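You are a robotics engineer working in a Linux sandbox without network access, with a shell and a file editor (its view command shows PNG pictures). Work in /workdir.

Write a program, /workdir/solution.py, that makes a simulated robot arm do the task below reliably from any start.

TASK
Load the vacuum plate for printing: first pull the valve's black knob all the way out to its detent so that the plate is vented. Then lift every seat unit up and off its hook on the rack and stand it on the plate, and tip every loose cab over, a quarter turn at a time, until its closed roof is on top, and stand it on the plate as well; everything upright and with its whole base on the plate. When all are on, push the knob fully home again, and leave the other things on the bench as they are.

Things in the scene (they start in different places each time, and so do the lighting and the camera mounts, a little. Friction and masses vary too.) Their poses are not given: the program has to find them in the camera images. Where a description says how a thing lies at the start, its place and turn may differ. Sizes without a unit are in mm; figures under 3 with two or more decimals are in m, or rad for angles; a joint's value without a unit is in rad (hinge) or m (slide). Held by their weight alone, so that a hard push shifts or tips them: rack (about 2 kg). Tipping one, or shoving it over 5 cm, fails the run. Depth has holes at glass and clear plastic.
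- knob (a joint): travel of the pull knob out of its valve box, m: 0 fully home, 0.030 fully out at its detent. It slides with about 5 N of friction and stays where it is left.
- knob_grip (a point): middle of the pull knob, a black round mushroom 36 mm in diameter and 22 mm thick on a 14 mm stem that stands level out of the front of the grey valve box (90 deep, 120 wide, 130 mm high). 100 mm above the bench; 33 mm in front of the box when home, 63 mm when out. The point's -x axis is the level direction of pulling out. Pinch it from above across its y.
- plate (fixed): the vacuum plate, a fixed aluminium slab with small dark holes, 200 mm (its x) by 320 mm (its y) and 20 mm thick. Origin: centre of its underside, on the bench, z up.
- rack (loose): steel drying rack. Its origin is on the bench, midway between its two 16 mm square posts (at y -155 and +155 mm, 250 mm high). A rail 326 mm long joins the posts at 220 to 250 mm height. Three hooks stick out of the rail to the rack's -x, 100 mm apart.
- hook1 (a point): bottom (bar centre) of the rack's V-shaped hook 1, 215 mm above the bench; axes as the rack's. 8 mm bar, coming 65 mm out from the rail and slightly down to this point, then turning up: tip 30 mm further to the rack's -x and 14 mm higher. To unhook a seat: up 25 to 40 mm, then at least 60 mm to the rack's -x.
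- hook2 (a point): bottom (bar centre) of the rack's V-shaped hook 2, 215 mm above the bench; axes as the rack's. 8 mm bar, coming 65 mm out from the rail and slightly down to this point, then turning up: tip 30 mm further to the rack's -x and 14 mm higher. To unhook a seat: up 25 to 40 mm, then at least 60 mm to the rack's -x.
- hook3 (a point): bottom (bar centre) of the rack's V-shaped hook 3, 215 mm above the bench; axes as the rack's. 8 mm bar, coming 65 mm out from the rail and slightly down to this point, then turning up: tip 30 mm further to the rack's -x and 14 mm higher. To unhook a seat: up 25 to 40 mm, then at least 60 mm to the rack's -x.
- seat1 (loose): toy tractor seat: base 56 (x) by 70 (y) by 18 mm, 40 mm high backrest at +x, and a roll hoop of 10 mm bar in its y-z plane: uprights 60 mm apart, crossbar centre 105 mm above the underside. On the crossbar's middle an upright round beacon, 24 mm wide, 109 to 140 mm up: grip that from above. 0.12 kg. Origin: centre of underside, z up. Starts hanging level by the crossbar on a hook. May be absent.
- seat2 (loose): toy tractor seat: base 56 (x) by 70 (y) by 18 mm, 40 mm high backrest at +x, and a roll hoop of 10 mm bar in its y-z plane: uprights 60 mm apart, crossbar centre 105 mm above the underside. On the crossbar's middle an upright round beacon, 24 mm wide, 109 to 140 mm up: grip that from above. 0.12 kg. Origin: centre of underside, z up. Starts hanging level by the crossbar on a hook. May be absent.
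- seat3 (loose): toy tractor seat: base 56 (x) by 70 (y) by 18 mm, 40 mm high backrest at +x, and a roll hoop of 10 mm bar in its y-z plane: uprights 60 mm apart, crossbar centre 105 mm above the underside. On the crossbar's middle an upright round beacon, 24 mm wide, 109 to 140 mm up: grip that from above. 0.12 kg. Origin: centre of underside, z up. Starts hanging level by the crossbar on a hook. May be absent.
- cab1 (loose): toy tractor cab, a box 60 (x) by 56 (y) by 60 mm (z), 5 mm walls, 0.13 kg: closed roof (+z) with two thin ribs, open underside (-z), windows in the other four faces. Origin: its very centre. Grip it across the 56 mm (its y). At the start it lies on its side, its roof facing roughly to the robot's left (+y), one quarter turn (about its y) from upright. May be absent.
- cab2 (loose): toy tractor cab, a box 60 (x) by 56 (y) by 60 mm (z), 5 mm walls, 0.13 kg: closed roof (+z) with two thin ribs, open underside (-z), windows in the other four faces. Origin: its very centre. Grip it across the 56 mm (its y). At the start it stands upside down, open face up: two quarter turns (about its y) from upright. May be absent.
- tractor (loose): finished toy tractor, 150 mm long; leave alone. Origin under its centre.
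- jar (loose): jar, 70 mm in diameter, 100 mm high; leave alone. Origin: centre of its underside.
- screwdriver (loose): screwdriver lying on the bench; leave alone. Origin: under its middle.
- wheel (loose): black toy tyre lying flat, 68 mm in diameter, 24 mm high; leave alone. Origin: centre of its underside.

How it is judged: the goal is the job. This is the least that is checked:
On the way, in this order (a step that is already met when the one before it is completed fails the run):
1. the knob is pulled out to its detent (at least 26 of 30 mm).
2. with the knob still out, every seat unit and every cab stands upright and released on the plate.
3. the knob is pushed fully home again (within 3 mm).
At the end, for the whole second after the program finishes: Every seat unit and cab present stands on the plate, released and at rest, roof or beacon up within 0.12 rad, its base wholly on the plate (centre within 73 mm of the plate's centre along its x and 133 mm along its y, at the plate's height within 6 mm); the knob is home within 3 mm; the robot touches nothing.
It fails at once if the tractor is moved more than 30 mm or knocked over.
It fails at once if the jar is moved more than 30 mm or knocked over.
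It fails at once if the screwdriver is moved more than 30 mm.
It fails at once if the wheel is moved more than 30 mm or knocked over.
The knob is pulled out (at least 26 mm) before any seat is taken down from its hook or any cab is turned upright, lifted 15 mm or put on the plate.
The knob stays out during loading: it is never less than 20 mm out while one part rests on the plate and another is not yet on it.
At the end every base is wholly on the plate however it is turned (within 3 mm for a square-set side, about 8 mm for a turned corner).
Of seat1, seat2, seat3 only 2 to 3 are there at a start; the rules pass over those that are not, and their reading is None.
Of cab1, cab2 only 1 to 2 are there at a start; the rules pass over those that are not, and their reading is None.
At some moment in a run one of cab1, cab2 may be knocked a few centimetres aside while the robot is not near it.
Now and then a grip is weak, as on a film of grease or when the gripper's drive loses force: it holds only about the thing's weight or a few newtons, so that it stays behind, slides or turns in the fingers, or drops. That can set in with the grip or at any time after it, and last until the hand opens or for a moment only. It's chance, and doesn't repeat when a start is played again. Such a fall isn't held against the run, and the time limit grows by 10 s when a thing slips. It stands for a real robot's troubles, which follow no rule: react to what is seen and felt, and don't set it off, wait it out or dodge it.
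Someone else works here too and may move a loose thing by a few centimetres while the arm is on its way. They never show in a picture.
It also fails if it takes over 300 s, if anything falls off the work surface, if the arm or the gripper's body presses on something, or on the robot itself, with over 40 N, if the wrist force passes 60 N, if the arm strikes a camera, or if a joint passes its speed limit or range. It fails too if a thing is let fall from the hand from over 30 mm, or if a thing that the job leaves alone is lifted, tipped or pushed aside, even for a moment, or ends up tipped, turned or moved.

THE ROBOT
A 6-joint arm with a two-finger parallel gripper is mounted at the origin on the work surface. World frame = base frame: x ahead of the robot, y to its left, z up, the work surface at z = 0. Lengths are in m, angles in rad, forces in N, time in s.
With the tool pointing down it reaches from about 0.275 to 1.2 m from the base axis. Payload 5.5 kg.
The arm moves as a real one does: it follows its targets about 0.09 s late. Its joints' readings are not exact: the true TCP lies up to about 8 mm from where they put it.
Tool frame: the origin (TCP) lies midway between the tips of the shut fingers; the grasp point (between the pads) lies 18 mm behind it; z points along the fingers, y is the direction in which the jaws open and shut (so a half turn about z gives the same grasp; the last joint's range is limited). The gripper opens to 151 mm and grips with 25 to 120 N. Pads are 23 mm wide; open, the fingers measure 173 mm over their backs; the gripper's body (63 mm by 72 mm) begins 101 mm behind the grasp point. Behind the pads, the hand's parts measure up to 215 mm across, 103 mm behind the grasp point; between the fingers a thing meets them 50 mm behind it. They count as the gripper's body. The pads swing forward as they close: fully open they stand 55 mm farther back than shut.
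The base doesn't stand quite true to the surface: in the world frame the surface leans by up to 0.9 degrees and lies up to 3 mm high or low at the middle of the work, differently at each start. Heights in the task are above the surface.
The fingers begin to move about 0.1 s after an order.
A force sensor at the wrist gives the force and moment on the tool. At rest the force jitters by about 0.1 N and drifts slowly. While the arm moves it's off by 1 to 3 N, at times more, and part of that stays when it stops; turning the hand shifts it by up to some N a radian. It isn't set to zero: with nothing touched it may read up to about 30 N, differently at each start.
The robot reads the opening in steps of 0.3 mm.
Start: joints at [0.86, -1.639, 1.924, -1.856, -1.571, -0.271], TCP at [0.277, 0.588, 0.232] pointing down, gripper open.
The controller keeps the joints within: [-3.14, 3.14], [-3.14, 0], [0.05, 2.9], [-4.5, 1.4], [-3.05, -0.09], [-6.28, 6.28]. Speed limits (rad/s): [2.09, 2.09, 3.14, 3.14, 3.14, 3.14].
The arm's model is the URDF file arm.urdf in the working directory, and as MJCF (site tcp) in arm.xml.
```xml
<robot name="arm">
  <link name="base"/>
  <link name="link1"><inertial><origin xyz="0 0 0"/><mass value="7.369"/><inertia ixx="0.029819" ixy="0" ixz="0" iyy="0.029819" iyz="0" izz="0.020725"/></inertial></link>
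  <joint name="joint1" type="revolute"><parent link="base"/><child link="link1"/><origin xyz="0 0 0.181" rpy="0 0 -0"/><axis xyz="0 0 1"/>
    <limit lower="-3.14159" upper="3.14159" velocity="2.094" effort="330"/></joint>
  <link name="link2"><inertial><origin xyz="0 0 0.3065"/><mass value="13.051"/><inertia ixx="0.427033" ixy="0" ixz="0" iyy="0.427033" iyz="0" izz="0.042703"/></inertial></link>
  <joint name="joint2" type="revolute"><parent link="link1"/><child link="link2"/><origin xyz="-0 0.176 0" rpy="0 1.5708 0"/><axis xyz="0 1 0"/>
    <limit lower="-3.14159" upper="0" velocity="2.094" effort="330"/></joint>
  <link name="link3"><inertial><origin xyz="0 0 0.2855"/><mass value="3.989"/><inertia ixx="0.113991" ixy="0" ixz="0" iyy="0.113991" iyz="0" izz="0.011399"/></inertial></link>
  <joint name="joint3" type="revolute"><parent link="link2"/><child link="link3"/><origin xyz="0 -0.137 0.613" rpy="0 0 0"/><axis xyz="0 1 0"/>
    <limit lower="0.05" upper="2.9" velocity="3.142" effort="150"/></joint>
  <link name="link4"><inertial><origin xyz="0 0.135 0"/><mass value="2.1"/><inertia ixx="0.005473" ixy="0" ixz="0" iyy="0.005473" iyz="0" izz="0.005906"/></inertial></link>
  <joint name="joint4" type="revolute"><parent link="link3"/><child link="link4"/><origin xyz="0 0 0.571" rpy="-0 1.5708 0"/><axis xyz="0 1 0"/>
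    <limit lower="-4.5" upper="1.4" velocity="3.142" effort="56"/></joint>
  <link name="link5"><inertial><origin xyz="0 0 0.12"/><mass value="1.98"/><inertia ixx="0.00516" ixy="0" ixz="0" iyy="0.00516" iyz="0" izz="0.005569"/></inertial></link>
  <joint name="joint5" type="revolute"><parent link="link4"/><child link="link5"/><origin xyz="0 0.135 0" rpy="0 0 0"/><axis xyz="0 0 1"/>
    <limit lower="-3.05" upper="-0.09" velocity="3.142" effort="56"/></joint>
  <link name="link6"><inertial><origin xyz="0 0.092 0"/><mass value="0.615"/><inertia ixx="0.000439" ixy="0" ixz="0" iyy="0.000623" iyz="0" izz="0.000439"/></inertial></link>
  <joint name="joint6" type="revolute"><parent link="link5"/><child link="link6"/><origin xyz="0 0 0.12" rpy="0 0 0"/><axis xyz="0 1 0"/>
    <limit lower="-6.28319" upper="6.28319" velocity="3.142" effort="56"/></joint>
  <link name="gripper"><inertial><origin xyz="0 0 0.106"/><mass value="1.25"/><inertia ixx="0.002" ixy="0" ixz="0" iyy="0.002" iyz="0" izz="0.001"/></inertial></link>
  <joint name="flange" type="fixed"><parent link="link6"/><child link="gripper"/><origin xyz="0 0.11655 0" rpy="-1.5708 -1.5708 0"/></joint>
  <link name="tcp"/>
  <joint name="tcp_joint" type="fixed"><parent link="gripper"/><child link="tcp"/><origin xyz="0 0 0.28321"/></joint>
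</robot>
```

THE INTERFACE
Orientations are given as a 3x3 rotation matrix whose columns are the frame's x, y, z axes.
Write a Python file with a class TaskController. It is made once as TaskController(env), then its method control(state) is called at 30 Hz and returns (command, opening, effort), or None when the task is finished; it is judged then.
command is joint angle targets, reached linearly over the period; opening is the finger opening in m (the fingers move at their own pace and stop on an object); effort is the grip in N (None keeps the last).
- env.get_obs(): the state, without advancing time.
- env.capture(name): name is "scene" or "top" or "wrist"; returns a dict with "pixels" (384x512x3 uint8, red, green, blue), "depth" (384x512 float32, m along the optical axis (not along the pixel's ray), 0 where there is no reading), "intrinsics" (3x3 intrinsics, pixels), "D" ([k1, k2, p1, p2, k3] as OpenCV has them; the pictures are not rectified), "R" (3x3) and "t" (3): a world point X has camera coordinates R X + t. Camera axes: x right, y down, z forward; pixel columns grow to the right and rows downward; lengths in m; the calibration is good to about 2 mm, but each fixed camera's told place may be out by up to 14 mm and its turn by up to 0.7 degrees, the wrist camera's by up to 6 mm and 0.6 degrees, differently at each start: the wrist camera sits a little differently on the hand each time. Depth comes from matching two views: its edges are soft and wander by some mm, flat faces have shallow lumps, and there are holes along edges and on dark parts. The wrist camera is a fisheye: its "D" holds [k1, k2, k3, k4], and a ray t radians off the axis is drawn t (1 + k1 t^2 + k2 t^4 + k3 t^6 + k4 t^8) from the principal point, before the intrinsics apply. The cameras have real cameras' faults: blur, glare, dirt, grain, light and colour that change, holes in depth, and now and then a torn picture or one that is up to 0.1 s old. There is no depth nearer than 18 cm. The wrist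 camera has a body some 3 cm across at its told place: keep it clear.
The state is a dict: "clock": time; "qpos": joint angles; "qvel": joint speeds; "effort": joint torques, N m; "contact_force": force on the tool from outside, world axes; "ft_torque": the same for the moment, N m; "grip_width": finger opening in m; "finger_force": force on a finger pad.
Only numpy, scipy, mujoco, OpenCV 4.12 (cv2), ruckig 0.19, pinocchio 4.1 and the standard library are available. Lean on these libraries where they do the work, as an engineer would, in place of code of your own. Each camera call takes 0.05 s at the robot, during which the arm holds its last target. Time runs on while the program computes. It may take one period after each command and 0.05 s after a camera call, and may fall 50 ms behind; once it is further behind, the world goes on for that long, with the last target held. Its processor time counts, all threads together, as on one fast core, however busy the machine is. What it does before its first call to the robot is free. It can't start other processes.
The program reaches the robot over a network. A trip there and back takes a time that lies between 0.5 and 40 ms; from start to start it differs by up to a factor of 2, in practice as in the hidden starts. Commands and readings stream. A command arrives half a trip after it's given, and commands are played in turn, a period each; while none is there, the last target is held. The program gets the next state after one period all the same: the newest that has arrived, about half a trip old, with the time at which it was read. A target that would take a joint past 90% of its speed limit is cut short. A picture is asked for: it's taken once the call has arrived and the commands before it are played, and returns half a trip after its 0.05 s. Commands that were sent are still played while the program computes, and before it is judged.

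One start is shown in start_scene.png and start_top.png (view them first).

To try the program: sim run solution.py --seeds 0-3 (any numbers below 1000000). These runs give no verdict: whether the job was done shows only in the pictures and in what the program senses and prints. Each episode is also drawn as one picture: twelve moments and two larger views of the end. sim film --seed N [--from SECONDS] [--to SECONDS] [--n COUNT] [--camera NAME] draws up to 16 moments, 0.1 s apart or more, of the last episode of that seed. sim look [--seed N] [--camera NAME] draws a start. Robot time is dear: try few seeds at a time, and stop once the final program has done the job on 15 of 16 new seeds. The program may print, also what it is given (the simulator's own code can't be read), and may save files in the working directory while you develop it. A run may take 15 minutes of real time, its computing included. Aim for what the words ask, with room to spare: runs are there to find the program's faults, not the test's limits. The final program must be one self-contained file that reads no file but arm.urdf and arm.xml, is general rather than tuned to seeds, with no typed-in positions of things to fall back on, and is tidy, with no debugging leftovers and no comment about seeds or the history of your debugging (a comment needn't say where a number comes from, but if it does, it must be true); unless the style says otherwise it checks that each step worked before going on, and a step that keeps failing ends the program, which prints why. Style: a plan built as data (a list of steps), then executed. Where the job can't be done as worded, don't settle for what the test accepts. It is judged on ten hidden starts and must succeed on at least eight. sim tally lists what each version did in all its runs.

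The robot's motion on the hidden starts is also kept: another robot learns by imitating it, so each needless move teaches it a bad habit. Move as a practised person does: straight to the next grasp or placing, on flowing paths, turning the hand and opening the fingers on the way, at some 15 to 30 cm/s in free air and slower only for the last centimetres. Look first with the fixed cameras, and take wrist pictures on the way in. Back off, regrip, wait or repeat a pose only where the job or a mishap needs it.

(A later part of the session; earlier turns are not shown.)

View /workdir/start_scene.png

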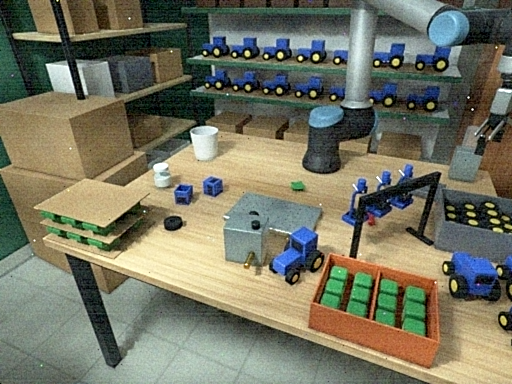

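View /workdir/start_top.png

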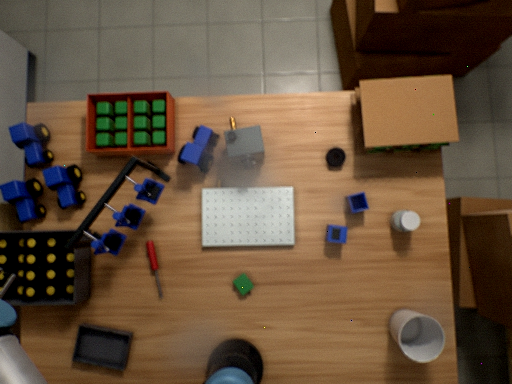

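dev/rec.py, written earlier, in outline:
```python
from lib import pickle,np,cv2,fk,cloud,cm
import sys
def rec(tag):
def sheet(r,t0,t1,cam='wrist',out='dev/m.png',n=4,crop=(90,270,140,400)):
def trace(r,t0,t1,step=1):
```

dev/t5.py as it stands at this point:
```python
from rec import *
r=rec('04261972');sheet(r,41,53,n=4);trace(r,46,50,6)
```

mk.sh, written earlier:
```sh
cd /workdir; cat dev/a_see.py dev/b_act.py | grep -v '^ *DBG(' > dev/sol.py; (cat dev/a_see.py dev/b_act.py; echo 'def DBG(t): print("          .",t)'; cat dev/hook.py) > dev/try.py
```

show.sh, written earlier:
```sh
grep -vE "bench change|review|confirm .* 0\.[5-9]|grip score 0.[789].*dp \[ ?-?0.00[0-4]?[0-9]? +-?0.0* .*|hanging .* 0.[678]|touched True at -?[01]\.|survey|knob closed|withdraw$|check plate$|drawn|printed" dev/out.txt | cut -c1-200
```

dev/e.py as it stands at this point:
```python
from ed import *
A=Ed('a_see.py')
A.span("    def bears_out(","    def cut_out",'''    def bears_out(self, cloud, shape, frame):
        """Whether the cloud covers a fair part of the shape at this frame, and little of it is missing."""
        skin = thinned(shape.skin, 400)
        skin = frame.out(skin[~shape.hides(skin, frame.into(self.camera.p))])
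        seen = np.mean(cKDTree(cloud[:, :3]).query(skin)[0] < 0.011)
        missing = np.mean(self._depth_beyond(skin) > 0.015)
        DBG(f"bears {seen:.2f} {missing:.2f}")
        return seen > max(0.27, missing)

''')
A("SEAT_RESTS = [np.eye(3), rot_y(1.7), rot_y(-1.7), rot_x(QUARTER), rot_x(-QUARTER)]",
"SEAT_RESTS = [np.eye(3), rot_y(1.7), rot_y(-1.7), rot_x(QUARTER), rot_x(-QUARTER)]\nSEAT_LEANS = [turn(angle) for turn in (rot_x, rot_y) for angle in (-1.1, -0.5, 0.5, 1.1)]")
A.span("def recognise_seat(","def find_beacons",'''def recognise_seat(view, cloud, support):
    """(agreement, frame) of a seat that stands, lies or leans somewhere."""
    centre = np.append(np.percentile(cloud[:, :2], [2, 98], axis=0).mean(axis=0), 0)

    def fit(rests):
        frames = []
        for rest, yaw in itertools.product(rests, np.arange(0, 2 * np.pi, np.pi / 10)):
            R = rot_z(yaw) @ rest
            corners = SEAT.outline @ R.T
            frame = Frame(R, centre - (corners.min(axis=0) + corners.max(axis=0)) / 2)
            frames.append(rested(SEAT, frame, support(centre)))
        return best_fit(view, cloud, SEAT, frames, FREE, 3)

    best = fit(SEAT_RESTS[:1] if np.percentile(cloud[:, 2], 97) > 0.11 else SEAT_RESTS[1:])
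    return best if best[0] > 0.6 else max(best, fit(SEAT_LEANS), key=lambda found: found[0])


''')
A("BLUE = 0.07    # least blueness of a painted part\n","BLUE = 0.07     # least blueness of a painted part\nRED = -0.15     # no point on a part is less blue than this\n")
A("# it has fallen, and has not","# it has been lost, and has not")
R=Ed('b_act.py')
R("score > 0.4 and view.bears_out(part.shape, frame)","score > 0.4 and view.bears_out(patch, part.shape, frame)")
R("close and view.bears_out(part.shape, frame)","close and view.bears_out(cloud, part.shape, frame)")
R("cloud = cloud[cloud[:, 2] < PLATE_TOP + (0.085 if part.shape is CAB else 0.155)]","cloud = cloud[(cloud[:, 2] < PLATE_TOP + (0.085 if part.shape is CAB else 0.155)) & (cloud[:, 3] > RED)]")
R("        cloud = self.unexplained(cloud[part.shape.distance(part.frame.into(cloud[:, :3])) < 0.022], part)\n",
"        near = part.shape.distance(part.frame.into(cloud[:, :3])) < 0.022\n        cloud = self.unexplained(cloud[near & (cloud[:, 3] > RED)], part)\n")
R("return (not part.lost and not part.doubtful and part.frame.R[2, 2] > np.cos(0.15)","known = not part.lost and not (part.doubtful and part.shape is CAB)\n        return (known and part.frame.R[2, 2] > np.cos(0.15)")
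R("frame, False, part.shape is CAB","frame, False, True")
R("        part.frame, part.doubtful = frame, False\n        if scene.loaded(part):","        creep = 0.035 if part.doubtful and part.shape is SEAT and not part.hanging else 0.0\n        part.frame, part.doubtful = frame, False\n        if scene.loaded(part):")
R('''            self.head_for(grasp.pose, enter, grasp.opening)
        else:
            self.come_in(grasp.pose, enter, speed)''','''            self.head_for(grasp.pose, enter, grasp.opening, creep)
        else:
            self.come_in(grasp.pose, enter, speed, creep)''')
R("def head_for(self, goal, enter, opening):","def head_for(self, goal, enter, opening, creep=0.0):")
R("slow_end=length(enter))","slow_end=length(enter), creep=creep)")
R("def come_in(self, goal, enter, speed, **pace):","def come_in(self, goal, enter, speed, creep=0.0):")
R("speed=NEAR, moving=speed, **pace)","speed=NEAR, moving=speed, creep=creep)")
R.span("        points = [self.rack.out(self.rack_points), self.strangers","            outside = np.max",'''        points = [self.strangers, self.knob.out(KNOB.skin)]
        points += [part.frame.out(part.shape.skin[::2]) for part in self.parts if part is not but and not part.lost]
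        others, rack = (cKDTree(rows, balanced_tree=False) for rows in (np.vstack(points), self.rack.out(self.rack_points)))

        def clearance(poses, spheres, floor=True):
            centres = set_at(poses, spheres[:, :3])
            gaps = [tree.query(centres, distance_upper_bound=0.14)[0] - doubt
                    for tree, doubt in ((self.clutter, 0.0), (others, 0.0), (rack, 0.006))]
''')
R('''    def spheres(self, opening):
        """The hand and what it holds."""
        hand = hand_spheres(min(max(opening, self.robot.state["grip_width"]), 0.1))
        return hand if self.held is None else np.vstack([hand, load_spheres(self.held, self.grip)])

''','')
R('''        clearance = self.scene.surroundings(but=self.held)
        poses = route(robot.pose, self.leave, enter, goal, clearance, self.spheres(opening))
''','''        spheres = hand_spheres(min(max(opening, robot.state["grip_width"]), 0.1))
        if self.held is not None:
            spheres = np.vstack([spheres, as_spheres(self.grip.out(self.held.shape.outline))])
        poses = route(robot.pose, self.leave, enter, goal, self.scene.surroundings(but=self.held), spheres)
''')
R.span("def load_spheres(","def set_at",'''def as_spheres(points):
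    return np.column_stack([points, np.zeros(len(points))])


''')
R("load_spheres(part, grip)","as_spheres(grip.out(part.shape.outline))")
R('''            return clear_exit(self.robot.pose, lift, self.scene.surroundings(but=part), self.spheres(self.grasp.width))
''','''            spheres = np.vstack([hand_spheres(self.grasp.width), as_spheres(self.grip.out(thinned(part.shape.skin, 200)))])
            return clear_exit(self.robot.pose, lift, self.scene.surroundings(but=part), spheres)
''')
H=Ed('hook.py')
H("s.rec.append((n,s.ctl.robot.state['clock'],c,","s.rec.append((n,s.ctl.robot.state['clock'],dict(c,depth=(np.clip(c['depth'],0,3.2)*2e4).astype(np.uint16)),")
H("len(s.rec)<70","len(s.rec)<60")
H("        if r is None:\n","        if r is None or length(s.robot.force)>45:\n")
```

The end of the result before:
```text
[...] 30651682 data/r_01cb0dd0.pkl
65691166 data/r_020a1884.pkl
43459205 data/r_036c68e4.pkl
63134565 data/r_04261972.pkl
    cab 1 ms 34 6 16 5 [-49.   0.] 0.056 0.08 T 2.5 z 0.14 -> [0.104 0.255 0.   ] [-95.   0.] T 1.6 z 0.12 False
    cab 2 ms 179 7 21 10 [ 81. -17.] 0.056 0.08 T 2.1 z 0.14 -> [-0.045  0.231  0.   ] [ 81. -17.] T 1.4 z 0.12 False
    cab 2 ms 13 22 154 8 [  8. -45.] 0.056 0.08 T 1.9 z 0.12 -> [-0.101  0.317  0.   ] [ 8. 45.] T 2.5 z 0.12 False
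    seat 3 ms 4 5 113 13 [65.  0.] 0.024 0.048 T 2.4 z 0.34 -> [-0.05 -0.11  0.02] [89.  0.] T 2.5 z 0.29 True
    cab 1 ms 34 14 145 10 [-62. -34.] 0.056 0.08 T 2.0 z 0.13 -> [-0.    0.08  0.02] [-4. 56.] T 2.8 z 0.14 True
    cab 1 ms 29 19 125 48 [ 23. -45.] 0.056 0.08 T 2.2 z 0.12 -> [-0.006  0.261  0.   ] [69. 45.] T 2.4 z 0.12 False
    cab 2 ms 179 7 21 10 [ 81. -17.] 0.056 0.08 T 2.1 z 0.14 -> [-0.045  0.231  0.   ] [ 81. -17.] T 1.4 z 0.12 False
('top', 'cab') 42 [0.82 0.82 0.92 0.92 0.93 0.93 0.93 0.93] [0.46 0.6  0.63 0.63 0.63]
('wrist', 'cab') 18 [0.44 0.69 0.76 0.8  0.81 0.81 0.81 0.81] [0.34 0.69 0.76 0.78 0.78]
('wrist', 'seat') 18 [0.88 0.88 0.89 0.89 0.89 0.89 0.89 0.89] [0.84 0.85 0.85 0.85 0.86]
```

```bash
cd /workdir; sed -i 's/max(0.27, missing)/max(0.35, missing)/' dev/a_see.py; sh dev/mk.sh; (cat dev/try.py; echo "VICTIMS=('seat 2','cab 1');WHEN=(0.5,1.8);SALT=1"; cat dev/drop.py) > dev/try_drop.py; sim run dev/try_drop.py --seeds 14,16 > dev/out.txt; sh dev/show.sh | grep -v "bears"; grep "bears" dev/out.txt | sort | head -20
```

```text
seed 14: ran (39.84 s, 0.17 s of it while the program computed)
  peaks (forces smoothed over 0.04 s; joint_speed as a share of its limit): {'wrist_N': 19.54, 'joint_speed': 0.56}; upsets: ['cab2 knocked at 23.0 s']
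       0.0 s  found cab 1 (2 turns), seat 1 (0 turns), seat 2 (0 turns)
       0.0 s  pull knob
       7.0 s  knob moved 29.4 mm, end stop felt, seen 29.3 mm out
       7.0 s  pick: cab 1
              . locate cab 1 0.85 n 1477 d [-0.004  0.008  0.   ] up [ 0.  0. -1.]
      10.2 s  put down: cab 1
    DROP cab 1 11.9 [ 0.578 -0.307  0.05  -0.089  0.785]
      12.2 s  put down: cab 1: the grip faltered
      12.5 s  put down: cab 1
              . grip score 0.89 n 1381 dp [ 0.0058  0.     -0.0031] ang [ 0.   0.3 -0. ]
      14.9 s  put down: cab 1: it now needs 1 more quarter turns, not 0
      14.9 s  pick: cab 1
      16.9 s  put down: cab 1
      20.4 s  pick: seat 1
              . locate cab 1 0.54 n 387 d [ 0.013 -0.044  0.   ] up [ 0. -0.  1.]
      24.1 s  put down: seat 1
      26.9 s  pick: seat 2
      29.9 s  put down: seat 2
    DROP seat 2 31.0 [0.477 0.146 0.271 1.498 0.   ]
      31.2 s  put down: seat 2: the grip faltered
      31.6 s  find: seat 2
              . locate seat 2 0.80 n 974 d [ 0.002 -0.02  -0.11 ] up [ 0. -0.  1.]
      31.9 s  seat 2 is at [0.478 0.089 0.02 ], 0 turns from upright
      31.9 s  push knob
      36.9 s  knob moved 30.3 mm, end stop felt, seen -0.0 mm out
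      38.4 s  done
    WEAK [12.1, 31.1] maxcpu [(104, 23.8), (154, 35.0), (192, 31.9), (626, 0.0)]
    REC 01fe1d58 [-0.0028  0.0017  0.0006] 8
seed 16: ran (49.34 s, 0.38 s of it while the program computed)
  peaks (forces smoothed over 0.04 s; joint_speed as a share of its limit): {'wrist_N': 43.2, 'joint_speed': 0.61}; upsets: ['cab1 was moved 20 mm at 5.1 s']
       0.0 s  found cab 1 (1 turns), seat 1 (0 turns), seat 2 (0 turns)
       0.0 s  pull knob
       7.0 s  knob moved 28.9 mm, end stop felt, seen 28.6 mm out
       7.0 s  pick: cab 1
              . locate cab 1 0.76 n 1684 d [0.021 0.001 0.   ] up [0.3 0.9 0. ]
      10.6 s  put down: cab 1
    DROP cab 1 12.4 [ 0.443 -0.256  0.147 -0.793  0.141]
      12.6 s  put down: cab 1: the grip faltered
      12.9 s  find: cab 1
              . locate cab 1 0.73 n 1394 d [ 0.029 -0.034 -0.12 ] up [0. 0. 1.]
      13.3 s  cab 1 is at [ 0.481 -0.269  0.03 ], 0 turns from upright
      13.3 s  pick: cab 1
              . locate cab 1 0.80 n 1234 d [0.    0.002 0.   ] up [0. 0. 1.]
      17.7 s  put down: cab 1
              . grip score 0.87 n 1996 dp [-0.0061  0.      0.0008] ang [ 0.5 -0.   0. ]
      21.0 s  pick: seat 1
      24.6 s  put down: seat 1
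      27.5 s  pick: seat 2
      30.8 s  put down: seat 2
    DROP seat 2 31.8 [ 0.331  0.328  0.286 -1.544  0.   ]
      32.3 s  put down: seat 2: it slipped out of the fingers
      32.7 s  find: seat 2
              . locate seat 2 0.27 n 841 d [-0.049 -0.004 -0.105] up [ 0.6 -0.   0.8]
      33.3 s  seat 2 is at [0.322 0.343 0.125], 0 turns from upright
      33.3 s  pick: seat 2
      33.6 s  pick: seat 2: the hand met something
      33.6 s  pick: seat 2
      34.9 s  put down: seat 2
              . grip score 0.53 n 1731 dp [ 0.0035 -0.0102  0.0016] ang [ 0.7 -0.  -9.3]
              . grip score 0.53 n 1508 dp [ 0.0026 -0.0124  0.0024] ang [  1.   -0.  -10.5]
              . grip score 0.53 n 1510 dp [ 0.0023 -0.0121  0.0023] ang [  1.5  -0.  -10.4]
              . touched True at 11.8 F [0.2 0.5 6.1]
              . locate seat 2 0.85 n 1017 d [ 0.024 -0.004  0.004] up [-0.1  0.   1. ]
      41.0 s  push knob
              . locate seat 2 0.60 n 413 d [-0.019  0.001  0.   ] up [-0.1  0.   1. ]
      46.4 s  knob moved 30.2 mm, end stop felt, seen 0.3 mm out
      47.9 s  done
    WEAK [12.5, 31.0, 32.0] maxcpu [(269, 33.1), (275, 41.0), (317, 44.5), (491, 0.0)]
    REC 01cb0dd0 [-0.0038 -0.0002 -0.003 ] 8
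2 run
              . bears 0.69 0.13
              . bears 0.76 0.00
              . bears 0.77 0.02
              . bears 0.78 0.08
              . bears 0.79 0.00
              . bears 0.79 0.01
              . bears 0.83 0.15
              . bears 0.83 0.15
              . bears 0.84 0.17
              . bears 0.84 0.20
              . bears 0.86 0.12
              . bears 0.86 0.14
              . bears 0.86 0.17
              . bears 0.87 0.12
              . bears 0.87 0.13
              . bears 0.90 0.05
              . bears 0.90 0.11
              . bears 0.90 0.25
              . bears 0.90 0.34
              . bears 0.91 0.02
```

```bash
cd /workdir; grep drawn dev/out.txt; cat > dev/t5.py <<'E'
from rec import *
r=rec('01cb0dd0');sheet(r,29,42,n=4,crop=(70,270,120,420));trace(r,30.8,35.4,3)
E
python3 dev/t5.py
```

View /workdir/dev/m.png

```text
seed 14 drawn, picture: /workdir/pics/film_80_14.png
seed 16 drawn, picture: /workdir/pics/film_80_16.png
30.81 cmd [333.1 336.9 251.7] [-88.   0.] meas [340.3 346.9 247.4] F [-0.5 -0.3  2. ] w 22.3 ff 25.7 cpu 33
30.91 cmd [333.1 336.9 253.6] [-88.   0.] meas [340.3 346.8 247.5] F [0.1 0.  1.2] w 22.3 ff 25.6 cpu 0
31.01 cmd [333.1 336.9 260. ] [-88.   0.] meas [340.1 346.7 248.6] F [ 0.4 -0.2 -1.8] w 23.3 ff 10.5 cpu 0
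31.11 cmd [333.1 336.8 271.3] [-88.   0.] meas [340.  346.7 253.8] F [ 0.8 -0.2 -2.4] w 22.0 ff 29.1 cpu 0
31.21 cmd [332.2 332.1 282.1] [-88.   0.] meas [339.9 346.5 263.7] F [ 0.9  0.3 -1.2] w 22.0 ff 29.1 cpu 0
31.31 cmd [331.  325.5 285.7] [-88.   0.] meas [339.6 343.2 275.1] F [-0.2  0.6  0.4] w 22.0 ff 29.1 cpu 0
31.41 cmd [330.5 323.2 286.3] [-88.   0.] meas [338.5 337.1 280.5] F [-0.1 -0.1  0.8] w 22.0 ff 29.1 cpu 0
31.51 cmd [330.5 323.1 286.3] [-88.   0.] meas [337.8 333.6 281.8] F [ 0.2 -0.3 -0.6] w 22.0 ff 29.1 cpu 1
31.61 cmd [330.6 323.6 286.3] [-88.   0.] meas [337.6 333.1 281.9] F [ 0.1 -0.1 -0.4] w 22.0 ff 29.1 cpu 1
31.71 cmd [330.9 325.2 286.3] [-88.   0.] meas [337.6 333.4 281.9] F [-0.2  0.  -0.5] w 22.0 ff 29.1 cpu 0
31.81 cmd [331.4 327.8 286.3] [-88.   0.] meas [337.9 334.7 281.8] F [-0.1 -0.3 -0.4] w 22.0 ff 29.1 cpu 0
31.91 cmd [332.  330.7 286.3] [-88.   0.] meas [338.3 337.  281.8] F [ 0.3  0.  -0.4] w 22.0 ff 29.1 cpu 0
32.01 cmd [332.4 333.3 284.9] [-88.   0.] meas [339.  340.  281.8] F [ 0.6 -0.5  1.9] w 33.6 ff 0.0 cpu 0
32.11 cmd [332.7 334.9 282.5] [-88.   0.] meas [339.5 342.7 280.9] F [-0.1  0.2  1.5] w 34.2 ff 0.0 cpu 0
32.21 cmd [332.9 335.9 279.6] [-88.   0.] meas [339.9 344.5 278.7] F [ 0.  -0.8  0.7] w 31.6 ff 0.0 cpu 0
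32.31 cmd [333.  336.4 276.7] [-88.   0.] meas [340.  345.6 275.9] F [0.2 0.2 0.4] w 15.9 ff 0.0 cpu 1
32.41 cmd [333.1 336.7 274.2] [-88.   0.] meas [340.2 346.3 273. ] F [ 0.  -0.1  7.9] w 0.8 ff 4.6 cpu 0
32.51 cmd [333.1 336.8 272.8] [-88.   0.] meas [341.5 347.  272.1] F [-1.6 -2.8 24.9] w 0.3 ff 15.4 cpu 0
32.61 cmd [333.1 336.8 272.5] [-88.   0.] meas [342.2 347.3 271.8] F [-2.9 -4.1 28.4] w 0.3 ff 20.8 cpu 0
32.71 cmd [333.1 336.8 272.5] [-88.   0.] meas [342.5 347.5 271.8] F [-2.5 -3.3 23.2] w 0.3 ff 21.5 cpu 0
32.81 cmd [333.1 336.8 272.5] [-88.   0.] meas [342.5 347.5 271.7] F [ 2.3 -2.  13. ] w 2.8 ff 18.6 cpu 0
32.91 cmd [333.1 336.8 272.5] [-88.   0.] meas [341.6 347.3 270.5] F [-1.3  1.5 -7.6] w 18.5 ff 8.4 cpu 0
33.01 cmd [333.1 336.8 272.5] [-88.   0.] meas [340.5 346.8 268.5] F [  1.6   2.7 -19.6] w 34.4 ff 0.0 cpu 0
33.27 cmd [333.1 336.8 272.4] [-88.   0.] meas [340.2 346.7 268. ] F [  1.3   1.7 -15. ] w 70.1 ff 0.0 cpu 66
33.44 cmd [333.3 337.  270.6] [-88.  -0.] meas [340.3 346.8 267.8] F [  1.4   1.4 -10.8] w 70.1 ff 0.0 cpu 0
33.54 cmd [333.3 337.  270.6] [-88.  -0.] meas [340.4 346.9 266.3] F [ 0.6  1.4 -9.2] w 70.1 ff 0.0 cpu 0
33.64 cmd [332.8 337.3 270. ] [-88.   0.] meas [340.4 346.9 266.1] F [ 0.4  0.6 -7.1] w 70.1 ff 0.0 cpu 0
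33.74 cmd [331.6 338.  268.4] [-89.   2.] meas [340.2 347.2 265.7] F [ 0.1  1.  -5.3] w 70.1 ff 0.0 cpu 0
33.84 cmd [329.9 339.  266.3] [-89.   6.] meas [338.9 347.9 264.3] F [ 0.8  1.8 -4.1] w 70.1 ff 0.0 cpu 0
33.94 cmd [327.8 340.2 263.8] [-89.  13.] meas [337.3 348.9 262.3] F [-1.   2.7 -2.6] w 70.1 ff 0.0 cpu 0
34.04 cmd [325.8 341.3 261.3] [-90.  20.] meas [335.  349.9 259.9] F [ 0.4 -0.9 -3.1] w 70.1 ff 0.0 cpu 0
34.14 cmd [324.3 342.2 259.4] [-90.  24.] meas [332.7 350.8 257.2] F [ 0.3 -0.8 -2.6] w 70.1 ff 0.0 cpu 1
34.24 cmd [323.  342.9 257.9] [-90.  26.] meas [331.3 351.6 255. ] F [ 0.4 -1.2 -2.1] w 70.1 ff 0.0 cpu 0
34.34 cmd [322.4 343.3 257.1] [-90.  26.] meas [330.4 352.3 253.6] F [-0.1 -0.4  0.2] w 70.1 ff 0.0 cpu 0
34.44 cmd [322.4 343.3 257.1] [-90.  26.] meas [329.7 352.8 252.6] F [ 0.5  0.  -0.6] w 70.1 ff 0.0 cpu 38
34.61 cmd [322.4 343.3 257.1] [-90.  26.] meas [329.6 353.1 252.6] F [ 0.3  0.6 -0.4] w 56.9 ff 0.0 cpu 0
34.71 cmd [322.4 343.3 257.1] [-90.  26.] meas [329.6 353.2 252.6] F [ 0.3  0.2 -0.1] w 41.0 ff 0.0 cpu 0
34.81 cmd [322.4 343.3 257.1] [-90.  26.] meas [329.6 353.2 252.7] F [0.8 0.8 6.7] w 25.6 ff 23.1 cpu 0
34.91 cmd [322.4 343.3 257.1] [-90.  26.] meas [329.6 353.3 252.9] F [-2.7  0.1  4.5] w 24.8 ff 23.2 cpu 22
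35.01 cmd [322.4 343.3 259. ] [-90.  26.] meas [329.6 353.3 253. ] F [-1.9  0.2  3. ] w 24.8 ff 23.1 cpu 0
35.11 cmd [322.4 343.3 265.4] [-90.  26.] meas [329.4 353.2 254. ] F [ 0.2  0.2 -3. ] w 24.5 ff 23.1 cpu 0
35.21 cmd [322.2 342.3 277.1] [-90.  26.] meas [329.3 353.1 259.1] F [ 0.1  0.8 -2.9] w 24.5 ff 23.2 cpu 0
35.31 cmd [320.3 332.2 285.2] [-90.  26.] meas [329.2 352.2 269.3] F [ 0.8  1.4 -1.3] w 24.5 ff 23.4 cpu 0
```

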